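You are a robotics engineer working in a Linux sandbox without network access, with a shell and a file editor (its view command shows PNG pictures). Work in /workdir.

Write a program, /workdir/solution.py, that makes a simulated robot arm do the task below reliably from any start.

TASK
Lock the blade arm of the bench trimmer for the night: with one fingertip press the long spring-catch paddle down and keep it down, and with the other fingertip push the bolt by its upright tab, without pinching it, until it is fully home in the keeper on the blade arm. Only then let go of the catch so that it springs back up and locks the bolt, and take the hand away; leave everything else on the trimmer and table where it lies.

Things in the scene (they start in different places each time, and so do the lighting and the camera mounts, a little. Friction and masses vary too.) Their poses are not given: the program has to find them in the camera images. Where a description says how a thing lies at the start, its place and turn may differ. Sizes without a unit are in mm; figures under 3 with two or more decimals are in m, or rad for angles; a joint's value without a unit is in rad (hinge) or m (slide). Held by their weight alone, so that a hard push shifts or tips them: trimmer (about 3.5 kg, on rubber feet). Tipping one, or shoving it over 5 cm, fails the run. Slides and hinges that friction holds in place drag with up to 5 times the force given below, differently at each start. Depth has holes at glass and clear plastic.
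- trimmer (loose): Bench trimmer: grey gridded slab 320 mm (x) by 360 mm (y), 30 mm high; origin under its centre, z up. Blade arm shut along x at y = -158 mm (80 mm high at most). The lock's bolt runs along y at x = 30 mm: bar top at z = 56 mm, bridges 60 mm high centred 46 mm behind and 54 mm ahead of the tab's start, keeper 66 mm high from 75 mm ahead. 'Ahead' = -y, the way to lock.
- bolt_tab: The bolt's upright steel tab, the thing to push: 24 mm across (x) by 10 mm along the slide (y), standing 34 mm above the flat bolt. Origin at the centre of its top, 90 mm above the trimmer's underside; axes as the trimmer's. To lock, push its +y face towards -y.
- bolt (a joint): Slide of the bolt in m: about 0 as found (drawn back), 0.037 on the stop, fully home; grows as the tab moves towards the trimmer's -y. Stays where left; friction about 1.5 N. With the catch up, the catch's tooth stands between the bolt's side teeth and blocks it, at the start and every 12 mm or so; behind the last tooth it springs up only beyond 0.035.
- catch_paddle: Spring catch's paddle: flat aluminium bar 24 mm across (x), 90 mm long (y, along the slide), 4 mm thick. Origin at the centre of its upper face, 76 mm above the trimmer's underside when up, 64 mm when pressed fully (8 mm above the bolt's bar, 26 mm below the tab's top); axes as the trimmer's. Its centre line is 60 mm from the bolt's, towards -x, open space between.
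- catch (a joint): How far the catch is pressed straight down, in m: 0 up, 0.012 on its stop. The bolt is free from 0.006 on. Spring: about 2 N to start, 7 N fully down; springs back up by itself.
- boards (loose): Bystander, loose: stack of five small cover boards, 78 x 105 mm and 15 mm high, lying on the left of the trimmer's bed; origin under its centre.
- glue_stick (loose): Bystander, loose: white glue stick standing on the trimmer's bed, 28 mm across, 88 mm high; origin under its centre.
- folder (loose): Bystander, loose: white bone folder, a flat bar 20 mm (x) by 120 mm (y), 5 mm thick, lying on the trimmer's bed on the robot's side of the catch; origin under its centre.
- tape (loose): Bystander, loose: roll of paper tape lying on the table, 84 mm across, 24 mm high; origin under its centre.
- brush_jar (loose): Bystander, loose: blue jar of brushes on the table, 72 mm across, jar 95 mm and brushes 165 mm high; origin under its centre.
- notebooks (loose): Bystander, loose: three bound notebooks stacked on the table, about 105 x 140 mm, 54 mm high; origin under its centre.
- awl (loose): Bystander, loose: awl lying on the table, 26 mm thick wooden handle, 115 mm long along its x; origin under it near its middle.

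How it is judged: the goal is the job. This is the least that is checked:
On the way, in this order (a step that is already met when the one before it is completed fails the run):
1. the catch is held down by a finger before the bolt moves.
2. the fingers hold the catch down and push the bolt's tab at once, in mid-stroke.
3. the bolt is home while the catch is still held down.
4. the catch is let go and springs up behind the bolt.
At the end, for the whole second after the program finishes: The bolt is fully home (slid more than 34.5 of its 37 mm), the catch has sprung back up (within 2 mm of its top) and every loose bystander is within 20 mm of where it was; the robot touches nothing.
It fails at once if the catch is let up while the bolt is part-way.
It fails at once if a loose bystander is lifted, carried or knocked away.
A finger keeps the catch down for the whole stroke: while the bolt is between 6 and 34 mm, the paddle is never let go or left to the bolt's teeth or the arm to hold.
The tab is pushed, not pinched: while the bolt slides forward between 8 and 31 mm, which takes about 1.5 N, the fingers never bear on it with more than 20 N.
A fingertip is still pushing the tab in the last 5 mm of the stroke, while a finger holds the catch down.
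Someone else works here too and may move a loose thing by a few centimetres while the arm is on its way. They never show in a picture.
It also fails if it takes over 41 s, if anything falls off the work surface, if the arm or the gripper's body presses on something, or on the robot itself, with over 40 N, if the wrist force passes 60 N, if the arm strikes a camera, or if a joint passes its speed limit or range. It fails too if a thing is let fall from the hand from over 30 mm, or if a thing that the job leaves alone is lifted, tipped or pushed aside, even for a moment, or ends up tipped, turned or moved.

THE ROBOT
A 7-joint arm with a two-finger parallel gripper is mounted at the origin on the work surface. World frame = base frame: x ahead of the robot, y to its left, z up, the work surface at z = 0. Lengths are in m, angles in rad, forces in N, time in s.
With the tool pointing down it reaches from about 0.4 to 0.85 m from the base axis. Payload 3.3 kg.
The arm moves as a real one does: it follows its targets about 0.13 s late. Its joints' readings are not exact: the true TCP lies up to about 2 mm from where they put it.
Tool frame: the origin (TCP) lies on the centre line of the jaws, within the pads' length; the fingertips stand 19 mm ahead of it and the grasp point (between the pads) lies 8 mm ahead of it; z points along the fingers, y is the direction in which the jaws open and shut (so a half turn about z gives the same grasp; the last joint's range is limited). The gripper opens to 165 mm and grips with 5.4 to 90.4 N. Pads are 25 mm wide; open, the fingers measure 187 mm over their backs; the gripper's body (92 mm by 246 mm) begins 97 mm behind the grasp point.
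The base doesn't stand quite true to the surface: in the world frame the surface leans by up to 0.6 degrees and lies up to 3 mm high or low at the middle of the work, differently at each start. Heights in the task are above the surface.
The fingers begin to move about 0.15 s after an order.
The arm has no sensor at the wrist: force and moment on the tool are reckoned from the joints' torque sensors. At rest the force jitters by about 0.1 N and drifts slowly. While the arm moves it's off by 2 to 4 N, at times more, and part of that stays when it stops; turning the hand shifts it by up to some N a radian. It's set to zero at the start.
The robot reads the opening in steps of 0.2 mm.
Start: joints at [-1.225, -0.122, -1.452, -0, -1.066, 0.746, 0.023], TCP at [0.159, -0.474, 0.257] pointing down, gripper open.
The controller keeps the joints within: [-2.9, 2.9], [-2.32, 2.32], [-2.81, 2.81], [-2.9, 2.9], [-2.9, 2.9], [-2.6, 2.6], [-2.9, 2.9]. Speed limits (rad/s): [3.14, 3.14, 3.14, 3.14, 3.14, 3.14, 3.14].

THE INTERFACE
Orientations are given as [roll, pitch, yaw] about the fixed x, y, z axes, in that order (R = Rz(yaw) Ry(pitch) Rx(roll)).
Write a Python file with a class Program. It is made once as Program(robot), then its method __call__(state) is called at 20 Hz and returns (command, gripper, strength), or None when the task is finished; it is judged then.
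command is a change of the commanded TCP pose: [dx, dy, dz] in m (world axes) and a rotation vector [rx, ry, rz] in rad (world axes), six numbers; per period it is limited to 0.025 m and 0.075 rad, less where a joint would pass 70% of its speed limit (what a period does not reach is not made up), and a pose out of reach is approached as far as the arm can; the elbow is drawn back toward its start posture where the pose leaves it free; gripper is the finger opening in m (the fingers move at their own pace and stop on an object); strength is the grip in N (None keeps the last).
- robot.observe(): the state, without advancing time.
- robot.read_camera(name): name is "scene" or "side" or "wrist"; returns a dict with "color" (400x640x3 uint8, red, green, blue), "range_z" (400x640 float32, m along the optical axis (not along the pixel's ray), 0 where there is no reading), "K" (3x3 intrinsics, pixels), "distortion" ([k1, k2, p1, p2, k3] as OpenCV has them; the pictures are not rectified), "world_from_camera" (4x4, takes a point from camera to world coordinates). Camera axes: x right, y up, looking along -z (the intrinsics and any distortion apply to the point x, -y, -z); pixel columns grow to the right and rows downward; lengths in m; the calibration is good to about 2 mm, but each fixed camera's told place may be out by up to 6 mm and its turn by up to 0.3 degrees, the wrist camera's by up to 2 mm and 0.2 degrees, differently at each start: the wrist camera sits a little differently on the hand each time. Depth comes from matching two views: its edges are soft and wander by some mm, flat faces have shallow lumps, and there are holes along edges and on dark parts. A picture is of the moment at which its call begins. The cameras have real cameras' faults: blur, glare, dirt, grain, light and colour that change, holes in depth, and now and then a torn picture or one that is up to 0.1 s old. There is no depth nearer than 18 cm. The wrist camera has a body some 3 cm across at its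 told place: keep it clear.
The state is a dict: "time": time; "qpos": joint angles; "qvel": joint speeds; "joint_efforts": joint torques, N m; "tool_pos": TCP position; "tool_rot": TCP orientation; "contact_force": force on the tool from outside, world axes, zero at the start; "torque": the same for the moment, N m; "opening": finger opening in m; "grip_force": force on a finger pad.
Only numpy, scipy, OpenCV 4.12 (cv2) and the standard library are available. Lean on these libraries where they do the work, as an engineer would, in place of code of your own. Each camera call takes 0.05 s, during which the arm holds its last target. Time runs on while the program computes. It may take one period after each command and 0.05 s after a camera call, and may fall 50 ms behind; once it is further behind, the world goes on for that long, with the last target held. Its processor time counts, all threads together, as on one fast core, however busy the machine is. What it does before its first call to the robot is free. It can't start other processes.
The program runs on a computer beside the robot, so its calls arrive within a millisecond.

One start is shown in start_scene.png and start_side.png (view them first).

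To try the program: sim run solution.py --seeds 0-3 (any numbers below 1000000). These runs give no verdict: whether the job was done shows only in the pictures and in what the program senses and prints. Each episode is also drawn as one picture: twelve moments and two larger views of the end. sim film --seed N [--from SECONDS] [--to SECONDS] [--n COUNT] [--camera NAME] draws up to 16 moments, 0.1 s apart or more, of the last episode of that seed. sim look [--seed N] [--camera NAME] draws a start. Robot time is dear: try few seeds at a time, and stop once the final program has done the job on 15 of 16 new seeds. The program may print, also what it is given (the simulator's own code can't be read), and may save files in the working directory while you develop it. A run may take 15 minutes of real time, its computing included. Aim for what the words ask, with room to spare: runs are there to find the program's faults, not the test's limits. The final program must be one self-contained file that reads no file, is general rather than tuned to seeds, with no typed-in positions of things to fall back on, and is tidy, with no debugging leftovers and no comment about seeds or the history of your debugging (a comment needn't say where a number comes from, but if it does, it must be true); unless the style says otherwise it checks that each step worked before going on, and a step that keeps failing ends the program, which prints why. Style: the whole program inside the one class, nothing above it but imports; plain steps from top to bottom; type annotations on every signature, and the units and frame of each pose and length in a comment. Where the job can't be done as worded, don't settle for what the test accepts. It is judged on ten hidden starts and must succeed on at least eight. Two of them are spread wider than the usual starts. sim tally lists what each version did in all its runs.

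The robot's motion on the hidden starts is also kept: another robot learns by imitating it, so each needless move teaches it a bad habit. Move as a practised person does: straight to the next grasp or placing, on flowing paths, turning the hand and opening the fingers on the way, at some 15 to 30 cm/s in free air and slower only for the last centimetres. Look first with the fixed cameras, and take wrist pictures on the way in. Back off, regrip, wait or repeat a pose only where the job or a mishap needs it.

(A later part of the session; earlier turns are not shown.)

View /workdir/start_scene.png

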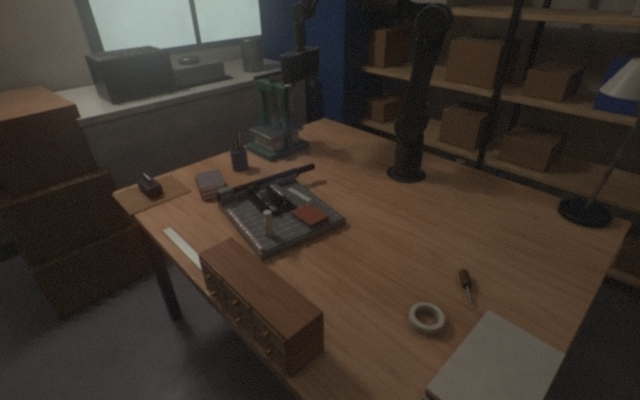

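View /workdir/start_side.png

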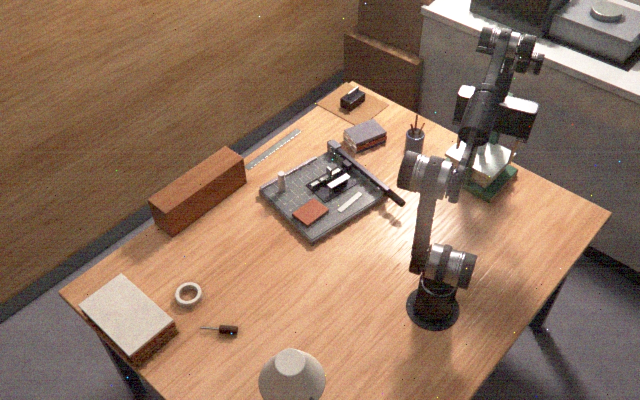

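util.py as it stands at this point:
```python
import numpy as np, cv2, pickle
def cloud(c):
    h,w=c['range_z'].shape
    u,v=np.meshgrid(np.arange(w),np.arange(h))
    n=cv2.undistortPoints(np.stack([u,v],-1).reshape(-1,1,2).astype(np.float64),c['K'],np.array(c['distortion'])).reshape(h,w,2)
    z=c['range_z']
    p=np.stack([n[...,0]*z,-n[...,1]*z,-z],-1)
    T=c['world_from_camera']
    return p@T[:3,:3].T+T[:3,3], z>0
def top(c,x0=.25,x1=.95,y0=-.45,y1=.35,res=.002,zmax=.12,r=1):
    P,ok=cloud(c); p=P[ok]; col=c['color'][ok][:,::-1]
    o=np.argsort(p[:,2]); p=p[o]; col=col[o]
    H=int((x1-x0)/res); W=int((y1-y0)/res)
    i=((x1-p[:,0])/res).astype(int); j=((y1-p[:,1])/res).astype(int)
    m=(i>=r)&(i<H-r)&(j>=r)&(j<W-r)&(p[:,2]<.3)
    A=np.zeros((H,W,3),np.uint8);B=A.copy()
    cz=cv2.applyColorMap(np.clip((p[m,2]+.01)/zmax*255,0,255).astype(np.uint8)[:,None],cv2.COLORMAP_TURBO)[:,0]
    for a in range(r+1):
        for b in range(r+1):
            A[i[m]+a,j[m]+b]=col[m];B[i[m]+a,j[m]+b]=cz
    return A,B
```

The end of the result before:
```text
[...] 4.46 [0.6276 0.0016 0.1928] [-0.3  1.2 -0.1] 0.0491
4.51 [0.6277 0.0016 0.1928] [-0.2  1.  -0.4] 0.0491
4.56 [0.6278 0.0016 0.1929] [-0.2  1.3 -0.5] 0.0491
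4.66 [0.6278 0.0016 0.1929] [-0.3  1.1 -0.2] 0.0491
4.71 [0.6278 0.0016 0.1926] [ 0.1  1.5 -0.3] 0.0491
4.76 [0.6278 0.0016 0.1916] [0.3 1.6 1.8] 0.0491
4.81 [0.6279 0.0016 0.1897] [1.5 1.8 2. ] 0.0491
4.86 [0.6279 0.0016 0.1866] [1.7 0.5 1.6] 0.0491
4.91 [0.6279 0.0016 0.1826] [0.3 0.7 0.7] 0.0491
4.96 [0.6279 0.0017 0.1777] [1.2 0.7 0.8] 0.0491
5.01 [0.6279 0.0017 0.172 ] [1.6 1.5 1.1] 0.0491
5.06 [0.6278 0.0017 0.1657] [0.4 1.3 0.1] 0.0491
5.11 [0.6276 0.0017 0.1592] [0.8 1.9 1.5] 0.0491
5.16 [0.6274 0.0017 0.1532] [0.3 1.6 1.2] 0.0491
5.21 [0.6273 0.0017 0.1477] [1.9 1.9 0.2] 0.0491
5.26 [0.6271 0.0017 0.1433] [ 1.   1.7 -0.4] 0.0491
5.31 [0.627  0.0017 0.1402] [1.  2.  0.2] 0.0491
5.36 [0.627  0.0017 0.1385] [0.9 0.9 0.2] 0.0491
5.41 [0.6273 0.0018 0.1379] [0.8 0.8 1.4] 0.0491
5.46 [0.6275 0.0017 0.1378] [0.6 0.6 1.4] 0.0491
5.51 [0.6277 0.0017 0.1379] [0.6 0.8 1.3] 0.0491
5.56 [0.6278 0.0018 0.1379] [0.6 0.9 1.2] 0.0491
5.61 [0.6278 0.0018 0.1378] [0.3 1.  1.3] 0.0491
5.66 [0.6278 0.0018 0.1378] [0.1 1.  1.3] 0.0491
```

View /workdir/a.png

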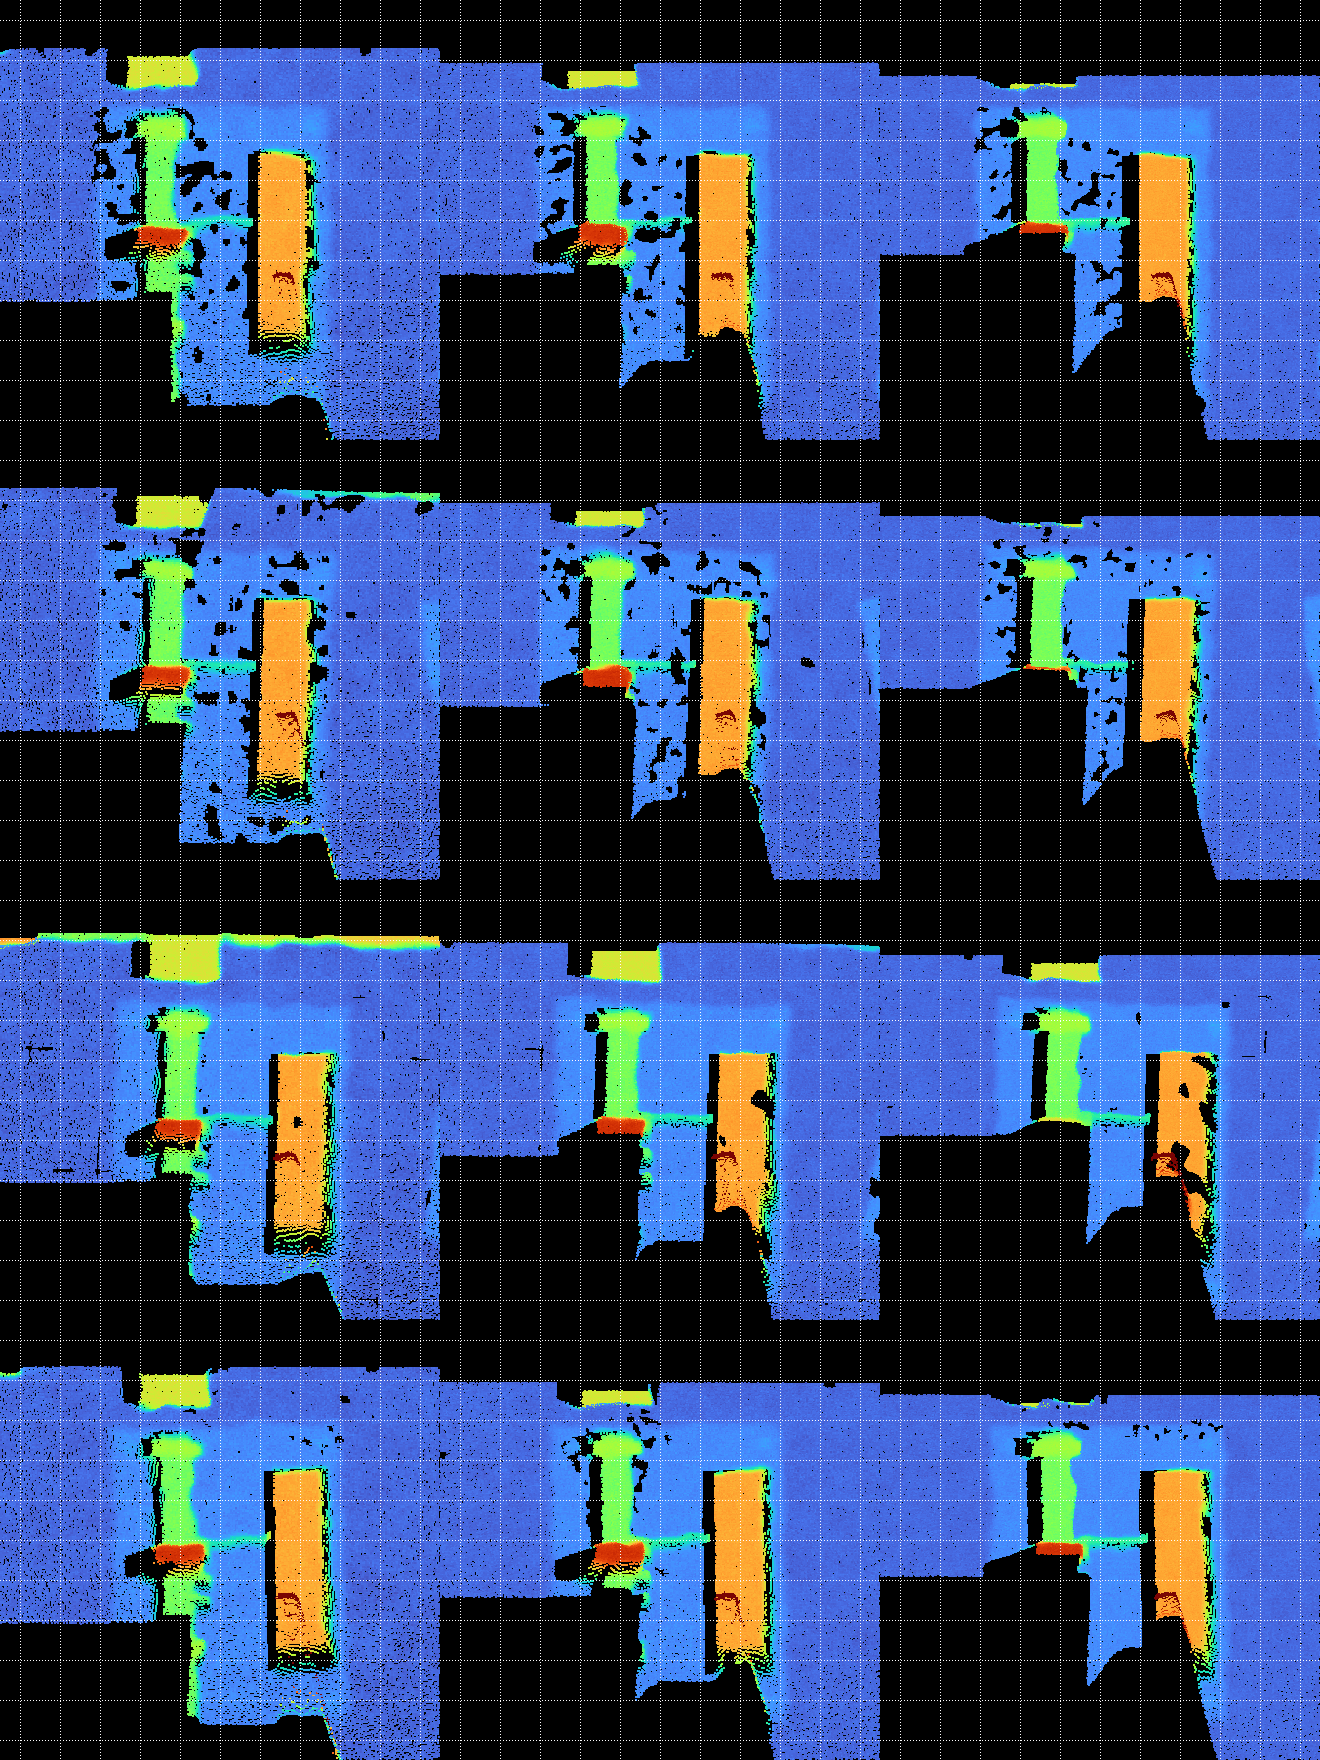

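```bash
cd /workdir; cat > solution.py <<'E'
from collections.abc import Generator
from typing import Any

import cv2
import numpy as np
from scipy.spatial.transform import Rotation


class Program:
    """Locks the trimmer's blade arm: one fingertip holds the catch down, the other pushes the bolt.

    Lengths are in m, angles in rad, forces in N, times in s.
    The lock frame has the trimmer's axes. Its origin is level with the trimmer's underside,
    midway between paddle and bolt, abreast of the centre of the drawn-back tab.
    A lock pose is [x, y, z, yaw] of that frame in the world frame.
    A hand pose is [x, y, z, yaw] of the TCP in the world frame, the fingers pointing down.
    """

    Order = tuple[np.ndarray, float, float]
    Steps = Generator[Order, None, Any]

    PERIOD = 0.05
    LAG = 0.13  # the arm follows its targets this late

    # The hand (m, tool frame).
    TIP = 0.019  # fingertips ahead of the TCP
    HALF_PAD = 0.0125  # half a finger's width, which lies along the slide
    OPENING = 0.049  # puts the 11 mm fingers on the centre lines of paddle and bolt
    STRENGTH = 40.0  # N

    # The lock (m, lock frame).
    BED_Z = 0.030
    PADDLE_Z = 0.076
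    TAB_Z = 0.090
    CATCH_TRAVEL = 0.012
    STROKE = 0.037
    TOUCH_Y = 0.005 + HALF_PAD  # TCP when the finger meets the drawn-back tab
    GAP = 0.007  # the finger comes down this far behind the tab

    # Shapes for matching, painted in order: x from, x to, y from, y to (m, lock frame), then
    # the score for a point seen there in each of the bands of height (m above the table).
    TRIMMER_BANDS = ((-0.02, 0.014), (0.016, 0.05), (0.05, 0.095))
    TRIMMER_SHAPE = (
        (-0.200, 0.200, -0.168, 0.272, (1, -1, -1)),  # table round the slab
        (-0.160, 0.160, -0.128, 0.232, (-1, 1, 0)),  # slab
        (-0.045, 0.045, -0.088, 0.052, (-1, 0.5, 1)),  # lock
        (-0.240, 0.160, -0.120, -0.092, (-1, 0, 3)),  # blade arm
    )
    LOCK_BANDS = ((0.02, 0.043), (0.052, 0.069), (0.071, 0.082), (0.084, 0.096))
    LOCK_SHAPE = (
        (-0.060, 0.060, -0.088, 0.064, (0, -1, -1, -1)),  # bed and base plate
        (0.022, 0.038, -0.062, 0.060, (-1, 1, 0, 0)),  # bolt
        (0.018, 0.042, -0.059, -0.049, (-1, 1, -1, -1)),  # front bridge
        (0.013, 0.047, -0.088, -0.075, (-1, 1, -1, -1)),  # keeper
        (-0.042, -0.018, -0.039, 0.051, (-1, 0, 1, -1)),  # paddle
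    )

    def __init__(self, robot: Any) -> None:
        self.robot = robot
        self.state: dict[str, Any] = {}
        self.target = np.zeros(4)  # hand pose last commanded
        self.steps = self.job()

    def __call__(self, state: dict[str, Any]) -> Order | None:
        self.state = state
        try:
            return next(self.steps, None)
        except RuntimeError as error:
            print(f"Stopped: {error}")
            return None

    # ---------------------------------------------------------------- seeing

    def points(self, camera: str) -> np.ndarray:
        """Takes a picture; returns its depth readings as points (m, world frame)."""
        shot = self.robot.read_camera(camera)
        k, pose = np.asarray(shot["K"]), np.asarray(shot["world_from_camera"])
        maps = cv2.initUndistortRectifyMap(k, np.asarray(shot["distortion"]), None, k,
                                           shot["range_z"].shape[::-1], cv2.CV_32FC1)
        depth = cv2.remap(shot["range_z"], *maps, cv2.INTER_NEAREST)
        row, column = np.nonzero(depth)
        z = depth[row, column]
        seen = np.array([(column - k[0, 2]) / k[0, 0] * z, (k[1, 2] - row) / k[1, 1] * z, -z])
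        return (pose[:3, :3] @ seen + pose[:3, 3:]).T

    @staticmethod
    def level(points: np.ndarray, tolerance: float) -> tuple[np.ndarray, np.ndarray]:
        """Fits z = a x + b y + c to the commonest level among the points (m).

        Returns each point's height above that plane (m) and [a, b, c].
        """
        counts, edges = np.histogram(points[:, 2], np.arange(-0.04, 0.07, tolerance))
        plane = np.array([0.0, 0.0, edges[counts.argmax()] + tolerance / 2])
        sample = points[::10]
        rows = np.c_[sample[:, :2], np.ones(len(sample))]
        for width in (2.0, 1.3, 1.0):
            near = abs(sample[:, 2] - rows @ plane) < width * tolerance
            plane = np.linalg.lstsq(rows[near], sample[near, 2], rcond=None)[0]
        return points[:, 2] - points[:, :2] @ plane[:2] - plane[2], plane

    @staticmethod
    def band_map(xy: np.ndarray, heights: np.ndarray, bands: tuple, half: float, cell: float) -> np.ndarray:
        """Top view of a square reaching `half` m from xy = 0: each cell's share of points per band."""
        size = round(2 * half / cell)
        index = np.clip(((xy + half) / cell).astype(int), 0, size - 1) @ [size, 1]
        total = np.maximum(np.bincount(index, minlength=size**2), 1)
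        shares = [np.bincount(index, (heights > low) & (heights < high), size**2) / total for low, high in bands]
        return np.stack(shares, -1).reshape(size, size, -1).astype(np.float32)

    @staticmethod
    def match(view: np.ndarray, shape: tuple, reach: float, cell: float, yaws: np.ndarray) -> tuple[np.ndarray, float]:
        """Places a shape that reaches `reach` m from its origin in a top view.

        Returns [x, y, yaw] (m, rad, from the view's centre) and the score (m^2 that agree).
        """
        axis = np.arange(-round(reach / cell), round(reach / cell) + 1) * cell
        u, v = np.meshgrid(axis, axis, indexing="ij")
        scores = []
        for yaw in yaws:
            x, y = np.cos(yaw) * u + np.sin(yaw) * v, np.cos(yaw) * v - np.sin(yaw) * u
            template = np.zeros(u.shape + view.shape[2:], np.float32)
            for x0, x1, y0, y1, weights in shape:
                template[(x > x0) & (x < x1) & (y > y0) & (y < y1)] = weights
            scores.append(cv2.matchTemplate(view, template, cv2.TM_CCORR))
        scores = np.array(scores)
        # The centre of the peak lies between the grid's steps.
        best = scores.max()
        peak = np.array(np.unravel_index(scores.argmax(), scores.shape))
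        top = np.argwhere(scores >= best - 0.04 * abs(best))
        top = top[abs(top - peak).max(1) <= 3]
        turn, i, j = np.average(top, 0, scores[tuple(top.T)] - best + 0.04 * abs(best) + 1e-6)
        x, y = (np.array([i, j]) - (np.array(scores.shape[1:]) - 1) / 2) * cell
        return np.array([x, y, np.interp(turn, np.arange(len(yaws)), yaws)]), float(best) * cell**2

    def find_trimmer(self) -> np.ndarray | None:
        """The lock pose, to about 1 cm, from the fixed cameras; None if no trimmer shows."""
        centre = np.array([0.55, 0.0, 0.0])  # middle of the arm's reach (m, world frame)
        half, cell = 0.66, 0.01
        places, heights = [], []
        for camera in ("scene", "side"):
            points = self.points(camera) - centre
            points = points[(abs(points[:, 0]) < 0.5) & (abs(points[:, 1]) < half) & (abs(points[:, 2]) < 0.13)]
            places.append(points[:, :2])
            heights.append(self.level(points, 0.008)[0])
        view = self.band_map(np.vstack(places), np.hstack(heights), self.TRIMMER_BANDS, half, cell)
        (x, y, yaw), score = self.match(view, self.TRIMMER_SHAPE, 0.32, cell, np.radians(np.arange(-180, 180, 5)))
        self.dbg = score
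        return np.r_[centre + [x, y, 0.0], yaw] if score > 0.07 else None

    def find_lock(self, guess: np.ndarray) -> tuple[np.ndarray, np.ndarray] | None:
        """Looks near the lock pose `guess` with the wrist camera; None if the lock does not show.

        Returns the lock pose and the points seen round it (m, lock frame).
        """
        half, cell = 0.16, 0.002
        points = self.to_lock(guess, self.points("wrist")[::2])
        points = points[(abs(points[:, :2]).max(1) < half) & (points[:, 2] > 0.012) & (points[:, 2] < 0.11)]
        if len(points) < 2000:
            return None
        heights, plane = self.level(points, 0.002)
        points[:, 2] = heights + self.BED_Z
        view = self.band_map(points[:, :2], points[:, 2], self.LOCK_BANDS, half, cell)
        (x, y, yaw), score = self.match(view, self.LOCK_SHAPE, 0.1, cell, np.radians(np.arange(-12, 13, 2)))
        self.dbg = score
        if score < 0.0012:
            return None
        lock = self.to_world(guess, x, y, plane @ [x, y, 1.0] - self.BED_Z) + [0, 0, 0, yaw]
        return lock, self.to_lock(np.array([x, y, 0.0, yaw]), points)

    @staticmethod
    def to_lock(lock: np.ndarray, points: np.ndarray) -> np.ndarray:
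        """Points (m) from the world frame into the lock frame."""
        return (points - lock[:3]) @ Rotation.from_euler("z", lock[3]).as_matrix()

    @staticmethod
    def to_world(lock: np.ndarray, x: float, y: float, z: float) -> np.ndarray:
        """The lock pose moved to the place x, y, z (m, lock frame)."""
        return lock + np.r_[Rotation.from_euler("z", lock[3]).apply([x, y, z]), 0.0]

    def job(self):
        yield None
E
cat > t.py <<'E'
from solution import *
import pickle,time
np.set_printoptions(precision=1,suppress=True,linewidth=150)
class Rb:
    def read_camera(s,n): return s.d[n]
r=Rb();p=Program(r)
f=np.array([1e3,1e3,1e3,57.3])
for s in range(8):
    r.d=pickle.load(open(f'd/s{s}.pkl','rb'));t=time.process_time();print(p.find_trimmer()*f,p.dbg,time.process_time()-t)
for s in range(4):
    r.d=pickle.load(open(f'd/w{s}.pkl','rb'));g=p.find_trimmer();print(g*f)
    for c,st in r.d['w']:
      for off in ([0,0,0,0],[.03,-.03,0,.1]):
        r.d['wrist']=c;t=time.process_time();l,P=p.find_lock(g+off);t=time.process_time()-t
        tab=P[(abs(P[:,2]-.09)<.004)&(abs(P[:,0]-.03)<.02)&(abs(P[:,1])<.05)]
        pad=P[(abs(P[:,2]-.076)<.004)&(abs(P[:,0]+.03)<.02)&(abs(P[:,1])<.06)]
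        kp=P[(abs(P[:,2]-.066)<.003)&(abs(P[:,0]-.03)<.03)&(P[:,1]<-.066)]
        q=lambda a:np.percentile(a,[2,50,98],axis=0).T.ravel()*1e3 if len(a)>5 else None
        print('  ',l*f,round(p.dbg*1e6),round(t,3),len(tab),q(tab),q(pad),q(kp)[[0,2,5]])
E
OMP_NUM_THREADS=1 OPENBLAS_NUM_THREADS=1 python3 t.py
cat > v.py <<'E'
from util import *
rows=[]
for s in range(3):
    d=pickle.load(open(f'd/s{s}.pkl','rb'))
    r=[]
    for n in('scene','side'):
        P,ok=cloud(d[n]);p=P[ok];p=p[(p[:,2]>.15)&(p[:,2]<.5)]
        im=np.zeros((450,500,3),np.uint8);i=((.9-p[:,0])/.002).astype(int);j=((.2-p[:,1])/.002).astype(int);m=(i>=0)&(i<450)&(j>=0)&(j<500)
        im[i[m],j[m]]=cv2.applyColorMap(((p[m,2]-.15)/.35*255).astype(np.uint8)[:,None],cv2.COLORMAP_TURBO)[:,0]
        im[::50,::3]=255;im[::3,::50]=255;cv2.line(im,(int((.2+.474)/.002),int((.9-.159)/.002)),(int(.4/.002),int(.2/.002)),(255,0,255));r.append(im)
    rows.append(np.vstack(r))
cv2.imwrite('a.png',np.hstack(rows))
E
python3 v.py
```

View /workdir/a.png

```text
[641.8 -33.4   0.   26.6] 0.13888586425781252 0.35374881399999997
[630.2 -49.3   0.   -5. ] 0.12315186767578126 0.33220082500000014
[480.5  31.1   0.   22.5] 0.144133544921875 0.32722460099999995
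[ 591.3 -125.3    0.   -50. ] 0.1468008544921875 0.3316810350000001
[512.5 -84.2   0.   -5. ] 0.141335986328125 0.3292454699999998
[535.4 -80.8   0.    8. ] 0.14124190673828127 0.323616683
[517.   37.9   0.   -1.2] 0.13879617919921874 0.333468737
[475.2  -5.1   0.   -0.6] 0.13501474609375 0.32765977599999996
[641.8 -33.4   0.   26.6]
   [641.9 -26.8  -0.4  28.6] 3092 0.108 149 [18.9 29.7 41.  -4.  -0.7  3.7 86.4 89.4 91.5] [-40.8 -29.3 -18.8 -37.5   1.6  46.1  73.2  75.8  77.6] [ 13.9  45.5 -75.7]
   [642.5 -26.3  -0.4  28.3] 3130 0.112 149 [18.1 28.9 40.3 -3.9 -0.7  3.7 86.4 89.4 91.5] [-41.4 -30.1 -19.5 -37.8   1.2  45.7  73.1  75.8  77.6] [ 13.5  45.2 -75.7]
   [641.8 -26.7  -0.3  28.6] 2785 0.111 277 [18.4 29.2 40.3 -6.  -1.9  3.3 86.5 89.3 90.9] [-41.  -29.7 -19.  -37.8   1.8  46.1  73.6  75.9  77.6] [ 13.1  45.2 -74.7]
   [642.4 -26.1  -0.3  28.3] 2753 0.109 276 [17.6 28.4 39.6 -6.1 -1.9  3.2 86.5 89.2 90.9] [-41.7 -30.3 -19.8 -38.2   1.4  45.8  73.6  75.9  77.6] [ 12.7  44.8 -74.7]
   [641.8 -26.7  -0.2  29.1] 2211 0.108 207 [18.  29.6 40.4 -6.6 -4.3 -2.4 86.4 89.4 91.3] [-41.5 -30.3 -19.2 -37.6  -4.7  31.7  73.6  76.   77.6] [ 12.4  43.3 -74.1]
   [640.8 -27.4  -0.2  30.3] 2185 0.108 210 [19.1 30.7 41.5 -7.2 -4.8 -2.8 86.1 89.4 91.3] [-40.7 -29.2 -17.8 -36.9  -4.   32.4  73.6  76.   77.6] [ 12.1  43.  -74.6]
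[480.5  31.1   0.   22.5]
   [477.1  36.7  -1.   22.4] 2791 0.1 142 [18.6 29.2 40.4 -4.5 -1.4  2.6 86.2 89.2 91.2] [-40.2 -29.5 -19.2 -37.4   2.   45.1  73.3  76.1  77.9] [ 13.5  45.1 -76.1]
   [477.1  35.8  -0.5  22.2] 2952 0.105 137 [18.9 29.2 40.3 -3.4 -0.5  3.5 86.3 88.8 90.8] [-39.9 -29.1 -18.9 -36.6   2.7  45.8  73.1  75.6  77.4] [ 14.1  45.7 -75.2]
   [477.3  36.1  -0.9  24.5] 2546 0.096 285 [18.2 28.  40.1 -5.1 -0.5  4.1 86.4 89.6 91.4] [-41.3 -29.9 -18.8 -36.1   2.9  45.5  73.5  76.   77.7] [ 10.4  42.2 -76.4]
   [476.9  36.2  -0.9  23.1] 2625 0.091 284 [18.6 28.4 40.5 -4.9 -0.1  4.5 86.5 89.6 91.4] [-40.8 -29.5 -19.1 -37.1   1.8  44.6  73.4  76.   77.6] [ 12.6  44.4 -76. ]
   [475.4  35.4  -0.8  24.5] 2113 0.096 16 [31.6 36.5 41.5 -6.  -5.2 -4.7 86.1 86.7 88.5] [-40.5 -28.9 -17.7 -37.1  -4.8  29.9  73.5  75.9  77.5] [ 12.3  44.  -75.5]
   [476.8  36.3  -0.8  23.3] 2129 0.092 16 [30.1 34.9 40.  -5.5 -4.7 -4.3 86.1 86.7 88.5] [-41.9 -30.6 -19.6 -38.1  -5.7  29.   73.5  75.9  77.5] [ 12.2  43.9 -75.5]
[ 591.3 -125.3    0.   -50. ]
   [ 594.  -113.8    1.1  -48. ] 2823 0.095 136 [21.6 31.2 41.7 -6.  -2.7  1.5 86.4 89.1 91.1] [-40.  -29.2 -18.1 -36.5   4.4  45.7  73.1  75.9  77.7] [ 12.9  44.3 -77. ]
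   [ 595.2 -114.6    1.1  -49.2] 2828 0.099 136 [20.4 30.  40.5 -5.6 -2.4  1.8 86.4 89.1 91.1] [-41.5 -30.5 -19.5 -37.5   3.4  44.7  73.   75.9  77.7] [ 13.4  44.9 -76.8]
   [ 593.3 -114.4    1.5  -48. ] 2640 0.1 223 [20.1 30.6 41.3 -5.2 -2.2  1.4 86.3 89.9 91.6] [-40.6 -29.4 -18.7 -36.5   0.9  39.7  73.6  76.   77.7] [ 12.2  43.9 -75.7]
   [ 593.7 -114.1    1.5  -48.7] 2514 0.097 223 [20.  30.6 41.3 -5.4 -2.3  1.3 86.3 89.9 91.6] [-40.7 -29.5 -18.7 -37.4   0.   38.9  73.6  76.   77.7] [ 13.2  44.9 -75.9]
   [ 593.7 -114.1    1.8  -48. ] 2258 0.096 0 None [-40.6 -30.3 -18.9 -38.5  -9.1  41.3  73.7  76.2  77.7] [ 12.6  44.1 -75.6]
   [ 593.1 -114.     1.9  -47.9] 2183 0.096 0 None [-40.1 -29.9 -18.4 -38.1  -8.6  41.7  73.6  76.1  77.6] [ 13.   44.5 -75.2]
[630.2 -49.3   0.   -5. ]
   [621.2 -48.7  -0.6  -2.1] 2990 0.092 157 [18.5 29.5 40.3 -4.9 -1.5  2.5 86.2 89.4 91.3] [-40.5 -29.6 -18.8 -37.6   3.   45.3  73.1  75.8  77.5] [ 14.   44.9 -75.4]
   [620.8 -49.   -0.5  -1.4] 3036 0.097 157 [18.9 29.9 40.6 -5.  -1.6  2.4 86.2 89.4 91.3] [-40.1 -29.1 -18.2 -37.    3.5  46.   73.1  75.8  77.5] [ 13.5  44.3 -75.5]
   [621.2 -48.8  -0.5  -2.5] 2633 0.106 264 [18.3 29.6 40.3 -5.5 -1.7  3.  86.6 89.5 91.3] [-40.8 -29.9 -19.  -37.7   2.5  46.1  73.5  75.9  77.4] [ 12.9  45.2 -75. ]
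   [620.9 -49.   -0.5  -2.3] 2578 0.072 264 [18.6 29.9 40.6 -5.3 -1.5  3.1 86.6 89.5 91.4] [-40.5 -29.6 -18.7 -37.4   2.8  46.4  73.5  75.9  77.4] [ 13.1  45.3 -74.8]
   [621.1 -49.7  -0.3  -1.2] 2230 0.069 261 [18.9 29.5 40.2 -5.8 -3.2 -0.1 86.3 89.6 91.3] [-41.  -30.8 -19.2 -36.9  -0.8  42.6  73.6  75.9  77.4] [ 10.7  43.9 -73.7]
   [620.8 -49.3  -0.4  -1.3] 2247 0.073 261 [19.2 29.8 40.5 -6.1 -3.5 -0.5 86.3 89.6 91.4] [-40.7 -30.5 -18.9 -37.3  -1.2  42.2  73.6  75.9  77.5] [ 11.1  44.2 -74.1]
```

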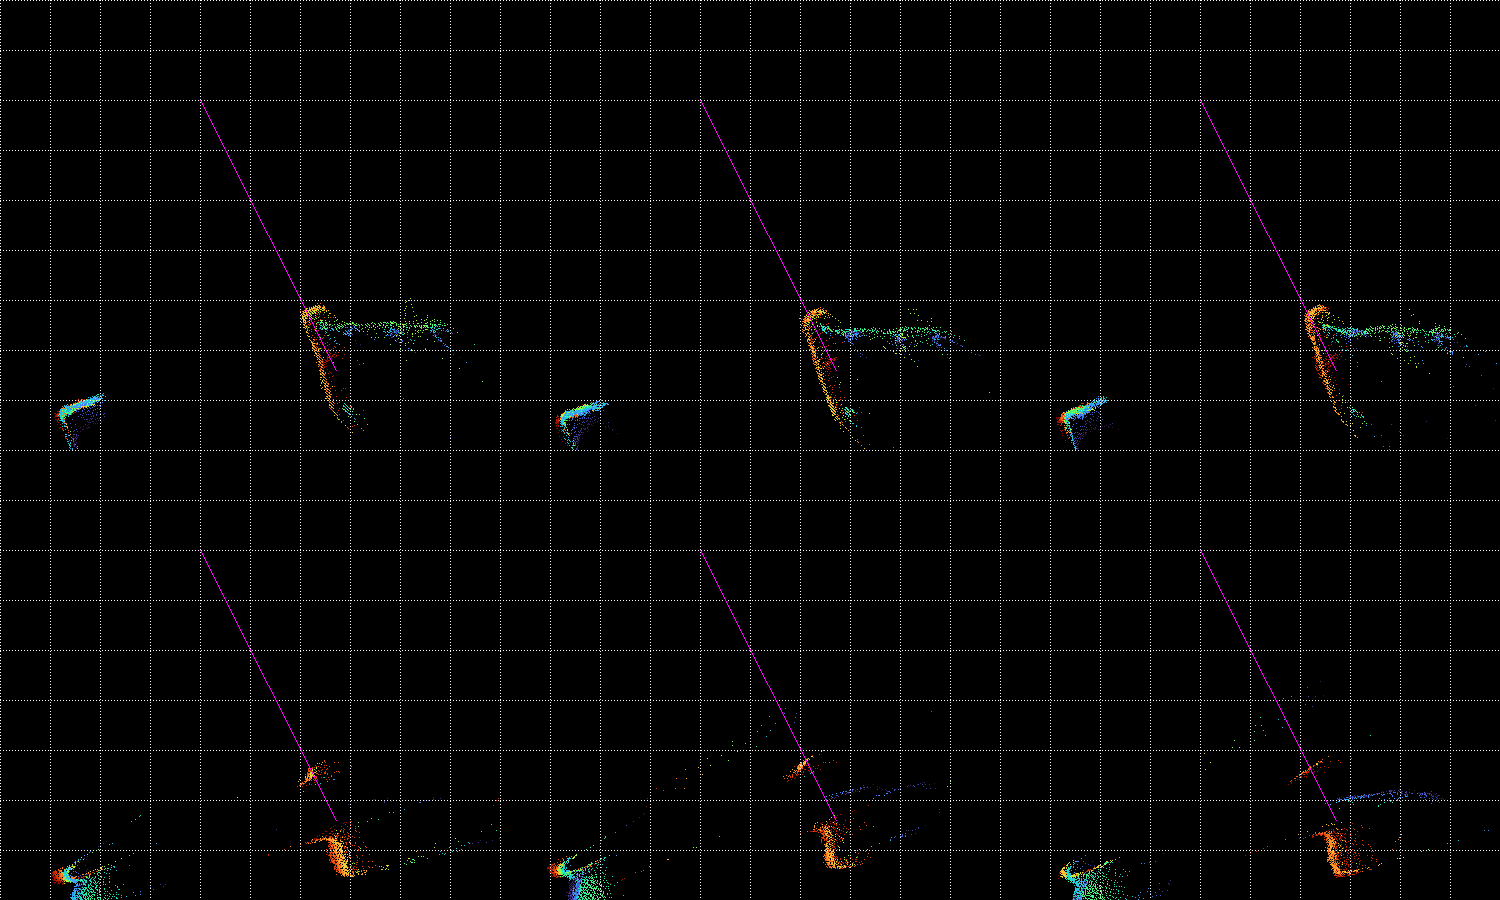

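```bash
cd /workdir; cat > v.py <<'E'
from util import *
np.set_printoptions(precision=3,suppress=True)
for s in range(4):
    d=pickle.load(open(f'd/s{s}.pkl','rb'))
    P,ok=cloud(d['wrist']);p=P[ok]
    for lo,hi in((.02,.1),(.1,.2),(.2,.23),(.23,.3)):
        a=p[(p[:,2]>lo)&(p[:,2]<hi)]
        if len(a)>20:print(s,lo,len(a),np.percentile(a,[1,99],axis=0).T.ravel())
    P,ok=cloud(d['scene']);p=P[ok]
    a=p[(p[:,1]<-.49)&(p[:,1]>-.75)&(p[:,0]>.2)&(p[:,0]<.4)&(p[:,2]>.2)]
    print(np.histogram(a[:,2],np.arange(.2,.5,.02))[0])
cv2.imwrite('a.png',np.hstack([cv2.resize(d['scene']['color'][0:180,220:360,::-1],None,fx=5,fy=5,interpolation=2),cv2.resize(d['side']['color'][30:210,420:560,::-1],None,fx=5,fy=5,interpolation=2)]))
E
python3 v.py
```

View /workdir/a.png

```text
0 0.02 2439 [-0.03   0.222 -0.617 -0.464  0.021  0.099]
0 0.1 20132 [ 0.125  0.243 -0.598 -0.506  0.107  0.192]
0 0.2 921 [ 0.058  0.219 -0.532 -0.499  0.2    0.23 ]
0 0.23 2974 [ 0.068  0.211 -0.531 -0.491  0.231  0.277]
[ 47  59  43  35  61 150  58  23   0   0   0   0   0   0]
1 0.02 2152 [-0.007  0.215 -0.62  -0.47   0.02   0.1  ]
1 0.1 17732 [ 0.123  0.23  -0.601 -0.508  0.101  0.192]
1 0.2 803 [ 0.062  0.209 -0.533 -0.503  0.2    0.23 ]
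1 0.23 2045 [ 0.07   0.204 -0.531 -0.491  0.231  0.279]
[ 73  53  48  67 131  83  35   4   2   0   0   0   0   0]
2 0.02 1878 [ 0.102  0.226 -0.62  -0.469  0.02   0.1  ]
2 0.1 16085 [ 0.123  0.228 -0.601 -0.509  0.1    0.192]
2 0.2 648 [ 0.059  0.208 -0.533 -0.503  0.2    0.23 ]
2 0.23 1666 [ 0.07   0.203 -0.529 -0.492  0.231  0.279]
[ 76  53  57  73 117 146  22  22   0   0   0   0   2   1]
3 0.02 2125 [-0.03   0.21  -0.619 -0.465  0.021  0.099]
3 0.1 18702 [ 0.123  0.234 -0.599 -0.507  0.104  0.192]
3 0.2 793 [ 0.062  0.212 -0.533 -0.5    0.2    0.23 ]
3 0.23 2551 [ 0.069  0.205 -0.532 -0.491  0.231  0.277]
[ 52  56  63  65  98 152  45  25   1   2   1   0   0   0]
```

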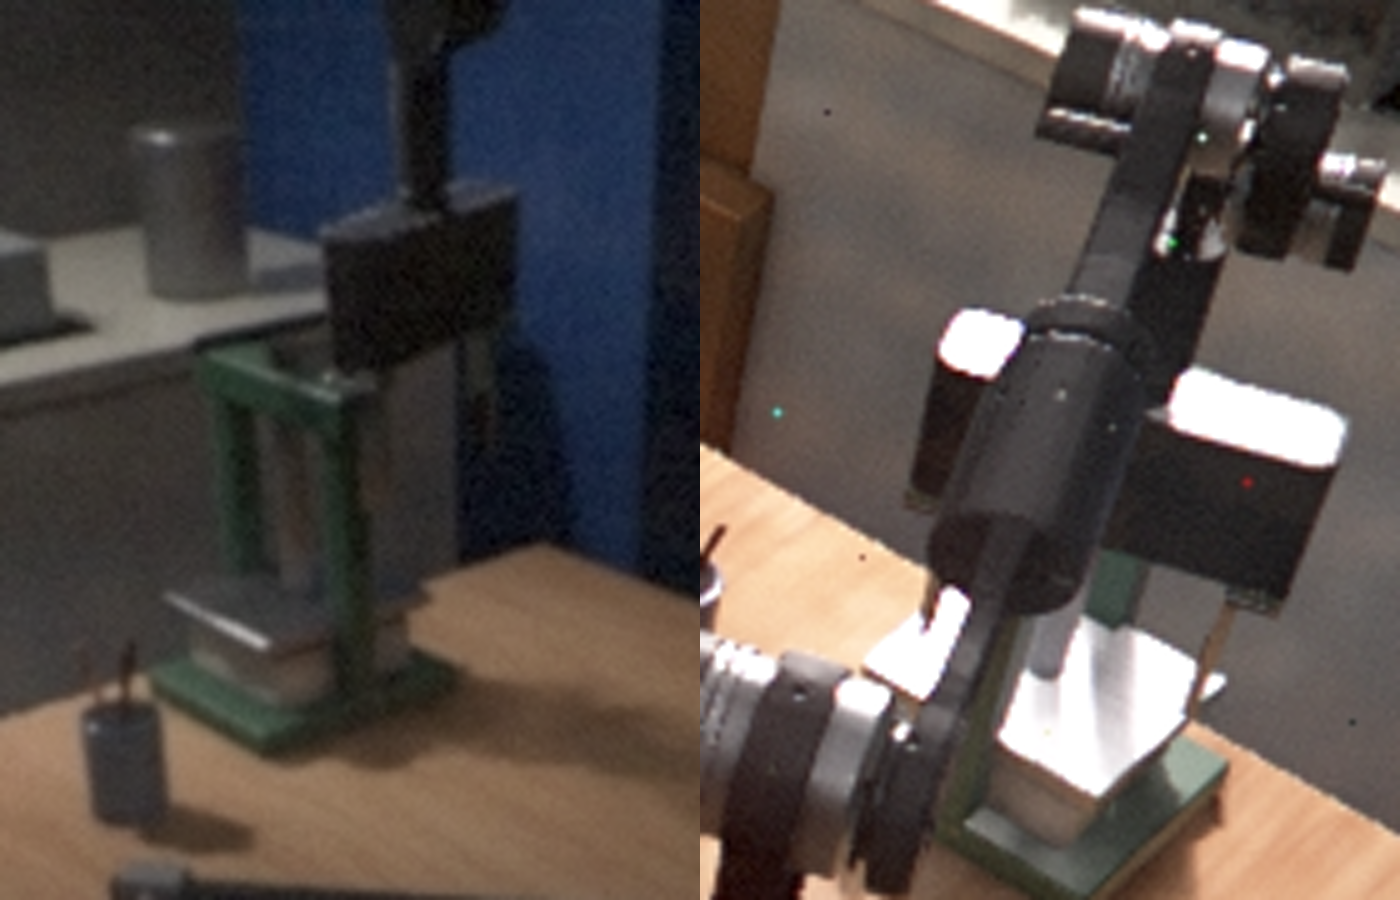

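```bash
cd /workdir; python3 - <<'E'
s=open('solution.py').read()
s=s[:s.index("    def job(self):")]
s+='''    # ---------------------------------------------------------------- moving

    def hand(self) -> np.ndarray:
        """The measured hand pose; yaw 0 has the jaws opening along world x, the camera towards -y."""
        tool_y = Rotation.from_euler("xyz", self.state["tool_rot"]).apply([0.0, 1.0, 0.0])
        return np.r_[self.state["tool_pos"], np.arctan2(tool_y[1], tool_y[0])]

    def tips(self, lock: np.ndarray) -> np.ndarray:
        """The measured point midway between the fingertips (m, lock frame)."""
        return self.to_lock(lock, self.hand()[:3]) - [0.0, 0.0, self.TIP]

    def force(self, lock: np.ndarray) -> np.ndarray:
        """The force on the hand (N, lock axes)."""
        return Rotation.from_euler("z", -lock[3]).apply(self.state["contact_force"])

    def move(self, velocity: np.ndarray) -> Order:
        """The order that moves the hand pose at `velocity` (m/s, rad/s, world frame) for a period."""
        self.velocity = velocity
        step = velocity * self.PERIOD
        self.target = self.target + step
        return np.r_[step[:3], 0.0, 0.0, step[3]], self.OPENING, self.STRENGTH

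    def steer(self, wanted: np.ndarray) -> Order:
        """Like move, but the velocity (m/s, rad/s, world frame) changes gradually."""
        change = wanted - self.velocity
        excess = max(np.linalg.norm(change[:3]) / 0.6, abs(change[3]) / 2.0) / self.PERIOD
        return self.move(self.velocity + change / max(excess, 1.0))

    def slide(self, lock: np.ndarray, y: float, z: float) -> Order:
        """The order that moves the hand along the lock's y and z at these speeds (m/s)."""
        return self.move(self.to_world(lock, 0.0, y, z) - lock)

    @staticmethod
    def pace(distance: float, top: float) -> float:
        """The speed (m/s), at most `top`, from which to come gently to rest in `distance` m."""
        return min(top, np.sqrt(0.7 * abs(distance)), 6.0 * abs(distance))

    # ---------------------------------------------------------------- the job

    def job(self) -> Steps:
        self.target = self.hand()
        for _ in range(3):
            lock = self.find_trimmer()
            if lock is not None:
                break
        else:
            raise RuntimeError("the fixed cameras do not show the trimmer")
        lock = yield from self.approach(lock)
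        yield from self.press(lock)
        yield from self.push(lock)
        yield from self.withdraw(lock)
        self.check(lock)

    def approach(self, lock: np.ndarray) -> Steps:
        """Swings over the trimmer and down to just above the tab, looking on the way.

        Returns the lock pose on which the last two wrist pictures agree.
        """
        cruise = self.target[2]  # m, world frame: the hand crosses the table at its present height
        deadline, next_look, agreed = self.state["time"] + 12.0, 0.0, False
        while self.state["time"] < deadline:
            gap = self.to_world(lock, 0.0, self.TOUCH_Y + self.GAP, self.CLEAR_Z + self.TIP) - self.target
            across = np.linalg.norm(gap[:2])
            height = -gap[2]
            if agreed and across < 0.002 and abs(gap[3]) < 0.02 and height < 0.02:
                return lock
            if across < 0.03 and self.state["time"] >= next_look:
                next_look = self.state["time"] + 0.3
                found = self.find_lock(lock)
                self.log('look', None if found is None else found[0], self.dbg)
                agreed = found is not None and np.all(abs(found[0] - lock) < [0.003, 0.003, 0.003, 0.05])
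                if found is not None:
                    lock = (lock + found[0]) / 2 if agreed else found[0]
            # The hand sinks as it closes in, and turns in step with its way across.
            speed = self.pace(across, 0.28)
            flat = gap[:2] / max(across, 1e-6) * speed
            radius = np.linalg.norm(self.target[:2])
            flat += self.target[:2] / radius * max(0.0, 0.44 - radius) * 2.5 * min(1.0, across / 0.1)
            sink = min(cruise - self.target[2], gap[2] + 1.5 * across)
            down = np.sign(sink) * self.pace(sink - (0.012 if agreed and across < 0.002 else 0.0), 0.15)
            turn = np.clip(gap[3] * 1.3 * speed / max(across, 1e-6), -1.0, 1.0)
            yield self.steer(np.r_[flat, down, turn])
        raise RuntimeError("the wrist camera does not show the lock clearly")

    def press(self, lock: np.ndarray) -> Steps:
        """Lowers the fingers, one on the paddle, until the catch is felt on its stop; then eases off."""
        stop = self.PADDLE_Z - self.CATCH_TRAVEL
        free = [self.force(lock)[2]]
        while True:
            z = self.tips(lock)[2]
            if z > self.PADDLE_Z + 0.004:
                free.append(self.force(lock)[2])
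            load = self.force(lock)[2] - np.median(free[-6:])
            if load > 12.0 or z < stop - 0.005:
                break
            ordered = self.to_lock(lock, self.target[:3])[2] - self.TIP
            yield self.slide(lock, 0.0, -np.clip(3.0 * (ordered - stop), 0.008, 0.08))
        self.log('stop', self.tips(lock), load)
        for _ in range(8): yield self.slide(lock, 0, 0)
        for _ in range(4): yield self.slide(lock, 0, 0.012)
        for _ in range(8): yield self.slide(lock, 0, 0)

    def push(self, lock: np.ndarray) -> Steps:
        """Slides the hand ahead, the catch held down, until the bolt is felt on its stop."""
        home = self.TOUCH_Y - self.STROKE
        base = self.force(lock)[1]
        while True:
            y = self.tips(lock)[1]
            load = self.force(lock)[1] - base
            if load > 20.0 or y < home - 0.004:
                break
            yield self.slide(lock, -np.clip(3.0 * (y - home - 0.005), 0.008, 0.035), 0.0)
        self.log('home', self.tips(lock), load)
        for _ in range(6): yield self.slide(lock, 0, 0)

    def withdraw(self, lock: np.ndarray) -> Steps:
        """Lets the catch up and takes the hand up and back, to where the camera sees the tab."""
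        goal = self.to_world(lock, 0.0, self.TOUCH_Y, 0.2)
        while np.linalg.norm(goal[:3] - self.target[:3]) > 0.003:
            gap = np.r_[goal[:3] - self.target[:3], 0.0]
            distance = np.linalg.norm(gap)
            yield self.steer(gap / distance * self.pace(distance, 0.2))

    def check(self, lock: np.ndarray) -> None:
        found = self.find_lock(lock)
        l,P=found
        tab=P[(abs(P[:,2]-.09)<.004)&(abs(P[:,0]-.03)<.02)&(abs(P[:,1])<.06)]
        self.log('check', l, self.dbg, len(tab), np.median(tab,0))
'''
s=s.replace("    GAP = 0.007","    CLEAR_Z = 0.105  # fingertips safely above the tab\n    GAP = 0.007")
s=s.replace("        self.steps = self.job()","        self.velocity = np.zeros(4)  # its rate of change (m/s, rad/s)\n        self.steps = self.job()")
open('solution.py','w').write(s)
E
cat > dbg_tail.py <<'E'

import pickle, os
np.set_printoptions(precision=4,suppress=True,linewidth=170)
Base=Program
class Program(Base):
    def __init__(s,r):
        s.rows=[]; s.lk=np.zeros(4); s.ph=''; s.shots=[]
        class W:
            def read_camera(_,n):
                c=r.read_camera(n); s.shots.append((n,s.state['time'],c)); return c
            def observe(_): return r.observe()
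        super().__init__(W())
    def log(s,*a): print(round(s.state['time'],2),*a)
    def find_trimmer(s):
        l=super().find_trimmer(); s.name='%d_%d'%(l[0]*1e3,l[1]*1e3); s.log('trimmer',l,s.name); return l
    def press(s,l,*a):
        s.lk=l; s.ph='press'; return (yield from super().press(l,*a))
    def push(s,l,*a):
        s.ph='push'; return (yield from super().push(l,*a))
    def withdraw(s,l,*a):
        s.ph='out'; return (yield from super().withdraw(l,*a))
    def __call__(s,st):
        o=super().__call__(st)
        s.rows.append((s.ph,st,s.target.copy()))
        if o is None:
            s.log('end q',st['qpos'])
            pickle.dump((s.rows,s.lk,s.shots),open(f'/workdir/d/r{s.name}.pkl','wb'))
        return o
E
cat > tr.py <<'E'
import pickle,sys,numpy as np
from scipy.spatial.transform import Rotation as R
np.set_printoptions(precision=1,suppress=True,linewidth=170,floatmode='fixed')
rows,l,_=pickle.load(open(f'd/r{sys.argv[1]}.pkl','rb'));Ri=R.from_euler('z',-l[3])
for ph,st,t in rows:
    if len(sys.argv)>2 and (ph or 'a') not in sys.argv[2].split(','): continue
    f=lambda p:(Ri.apply(p-l[:3])-[0,0,.019])*1e3
    print(f"{st['time']:.2f}",ph,'cmd',f(t[:3]),'pos',f(st['tool_pos']),'F',Ri.apply(st['contact_force']),round(st['opening']*1e3,1))
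E
cat solution.py dbg_tail.py > dev.py; sim run dev.py --seeds 0-1
```

```text
seed 0: ran (11.72 s, 0.12 s of it while the program computed)
  peaks (forces smoothed over 0.04 s; joint_speed as a share of its limit): {'wrist_N': 20.57, 'joint_speed': 0.42}
  printed:
    0.0 trimmer [ 0.5913 -0.1253  0.     -0.8727] 591_-125
    2.48 look [ 0.5944 -0.1132  0.0014 -0.8324] 0.001412646728515625
    2.77 look [ 0.5944 -0.1145  0.0015 -0.8673] 0.002203021240234375
    3.08 look [ 0.5939 -0.1138  0.0016 -0.8439] 0.0024359606933593747
    5.17 stop [0.0005 0.0236 0.0651] 12.50887494558115
    9.07 home [ 0.0022 -0.0211  0.0654] 20.256501653437237
    10.38 check [ 0.5918 -0.1172  0.0016 -0.8817] 0.002161635009765625 256 [ 0.0299 -0.0356  0.0898]
    10.38 end q [-0.1551  0.1576 -1.3045  0.0004 -0.9329  0.7459  2.2637]
seed 1: ran (9.92 s, 0.12 s of it while the program computed)
  peaks (forces smoothed over 0.04 s; joint_speed as a share of its limit): {'wrist_N': 29.41, 'joint_speed': 0.2}
  printed:
    0.0 trimmer [ 0.6418 -0.0334  0.      0.4637] 641_-33
    2.77 look [ 0.642  -0.0263 -0.0001  0.4986] 0.00239839111328125
    3.07 look [ 0.642  -0.0266 -0.0003  0.4911] 0.0027413664550781248
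    3.37 look [ 0.6417 -0.0279 -0.0003  0.5247] 0.002576794189453125
    5.62 stop [0.0003 0.0241 0.0637] 12.365888834632567
    7.32 home [0.     0.0165 0.0634] 21.31185837750447
    8.57 check [ 0.6424 -0.0274 -0.0003  0.4976] 0.0013257546386718749 248 [ 0.0304 -0.01    0.0899]
    8.57 end q [-0.001   0.2095 -1.2491 -0.0009 -0.915   0.7669  1.064 ]
seed 0 drawn, picture: /workdir/pics/film_14_0.png
seed 1 drawn, picture: /workdir/pics/film_14_1.png
2 run
```

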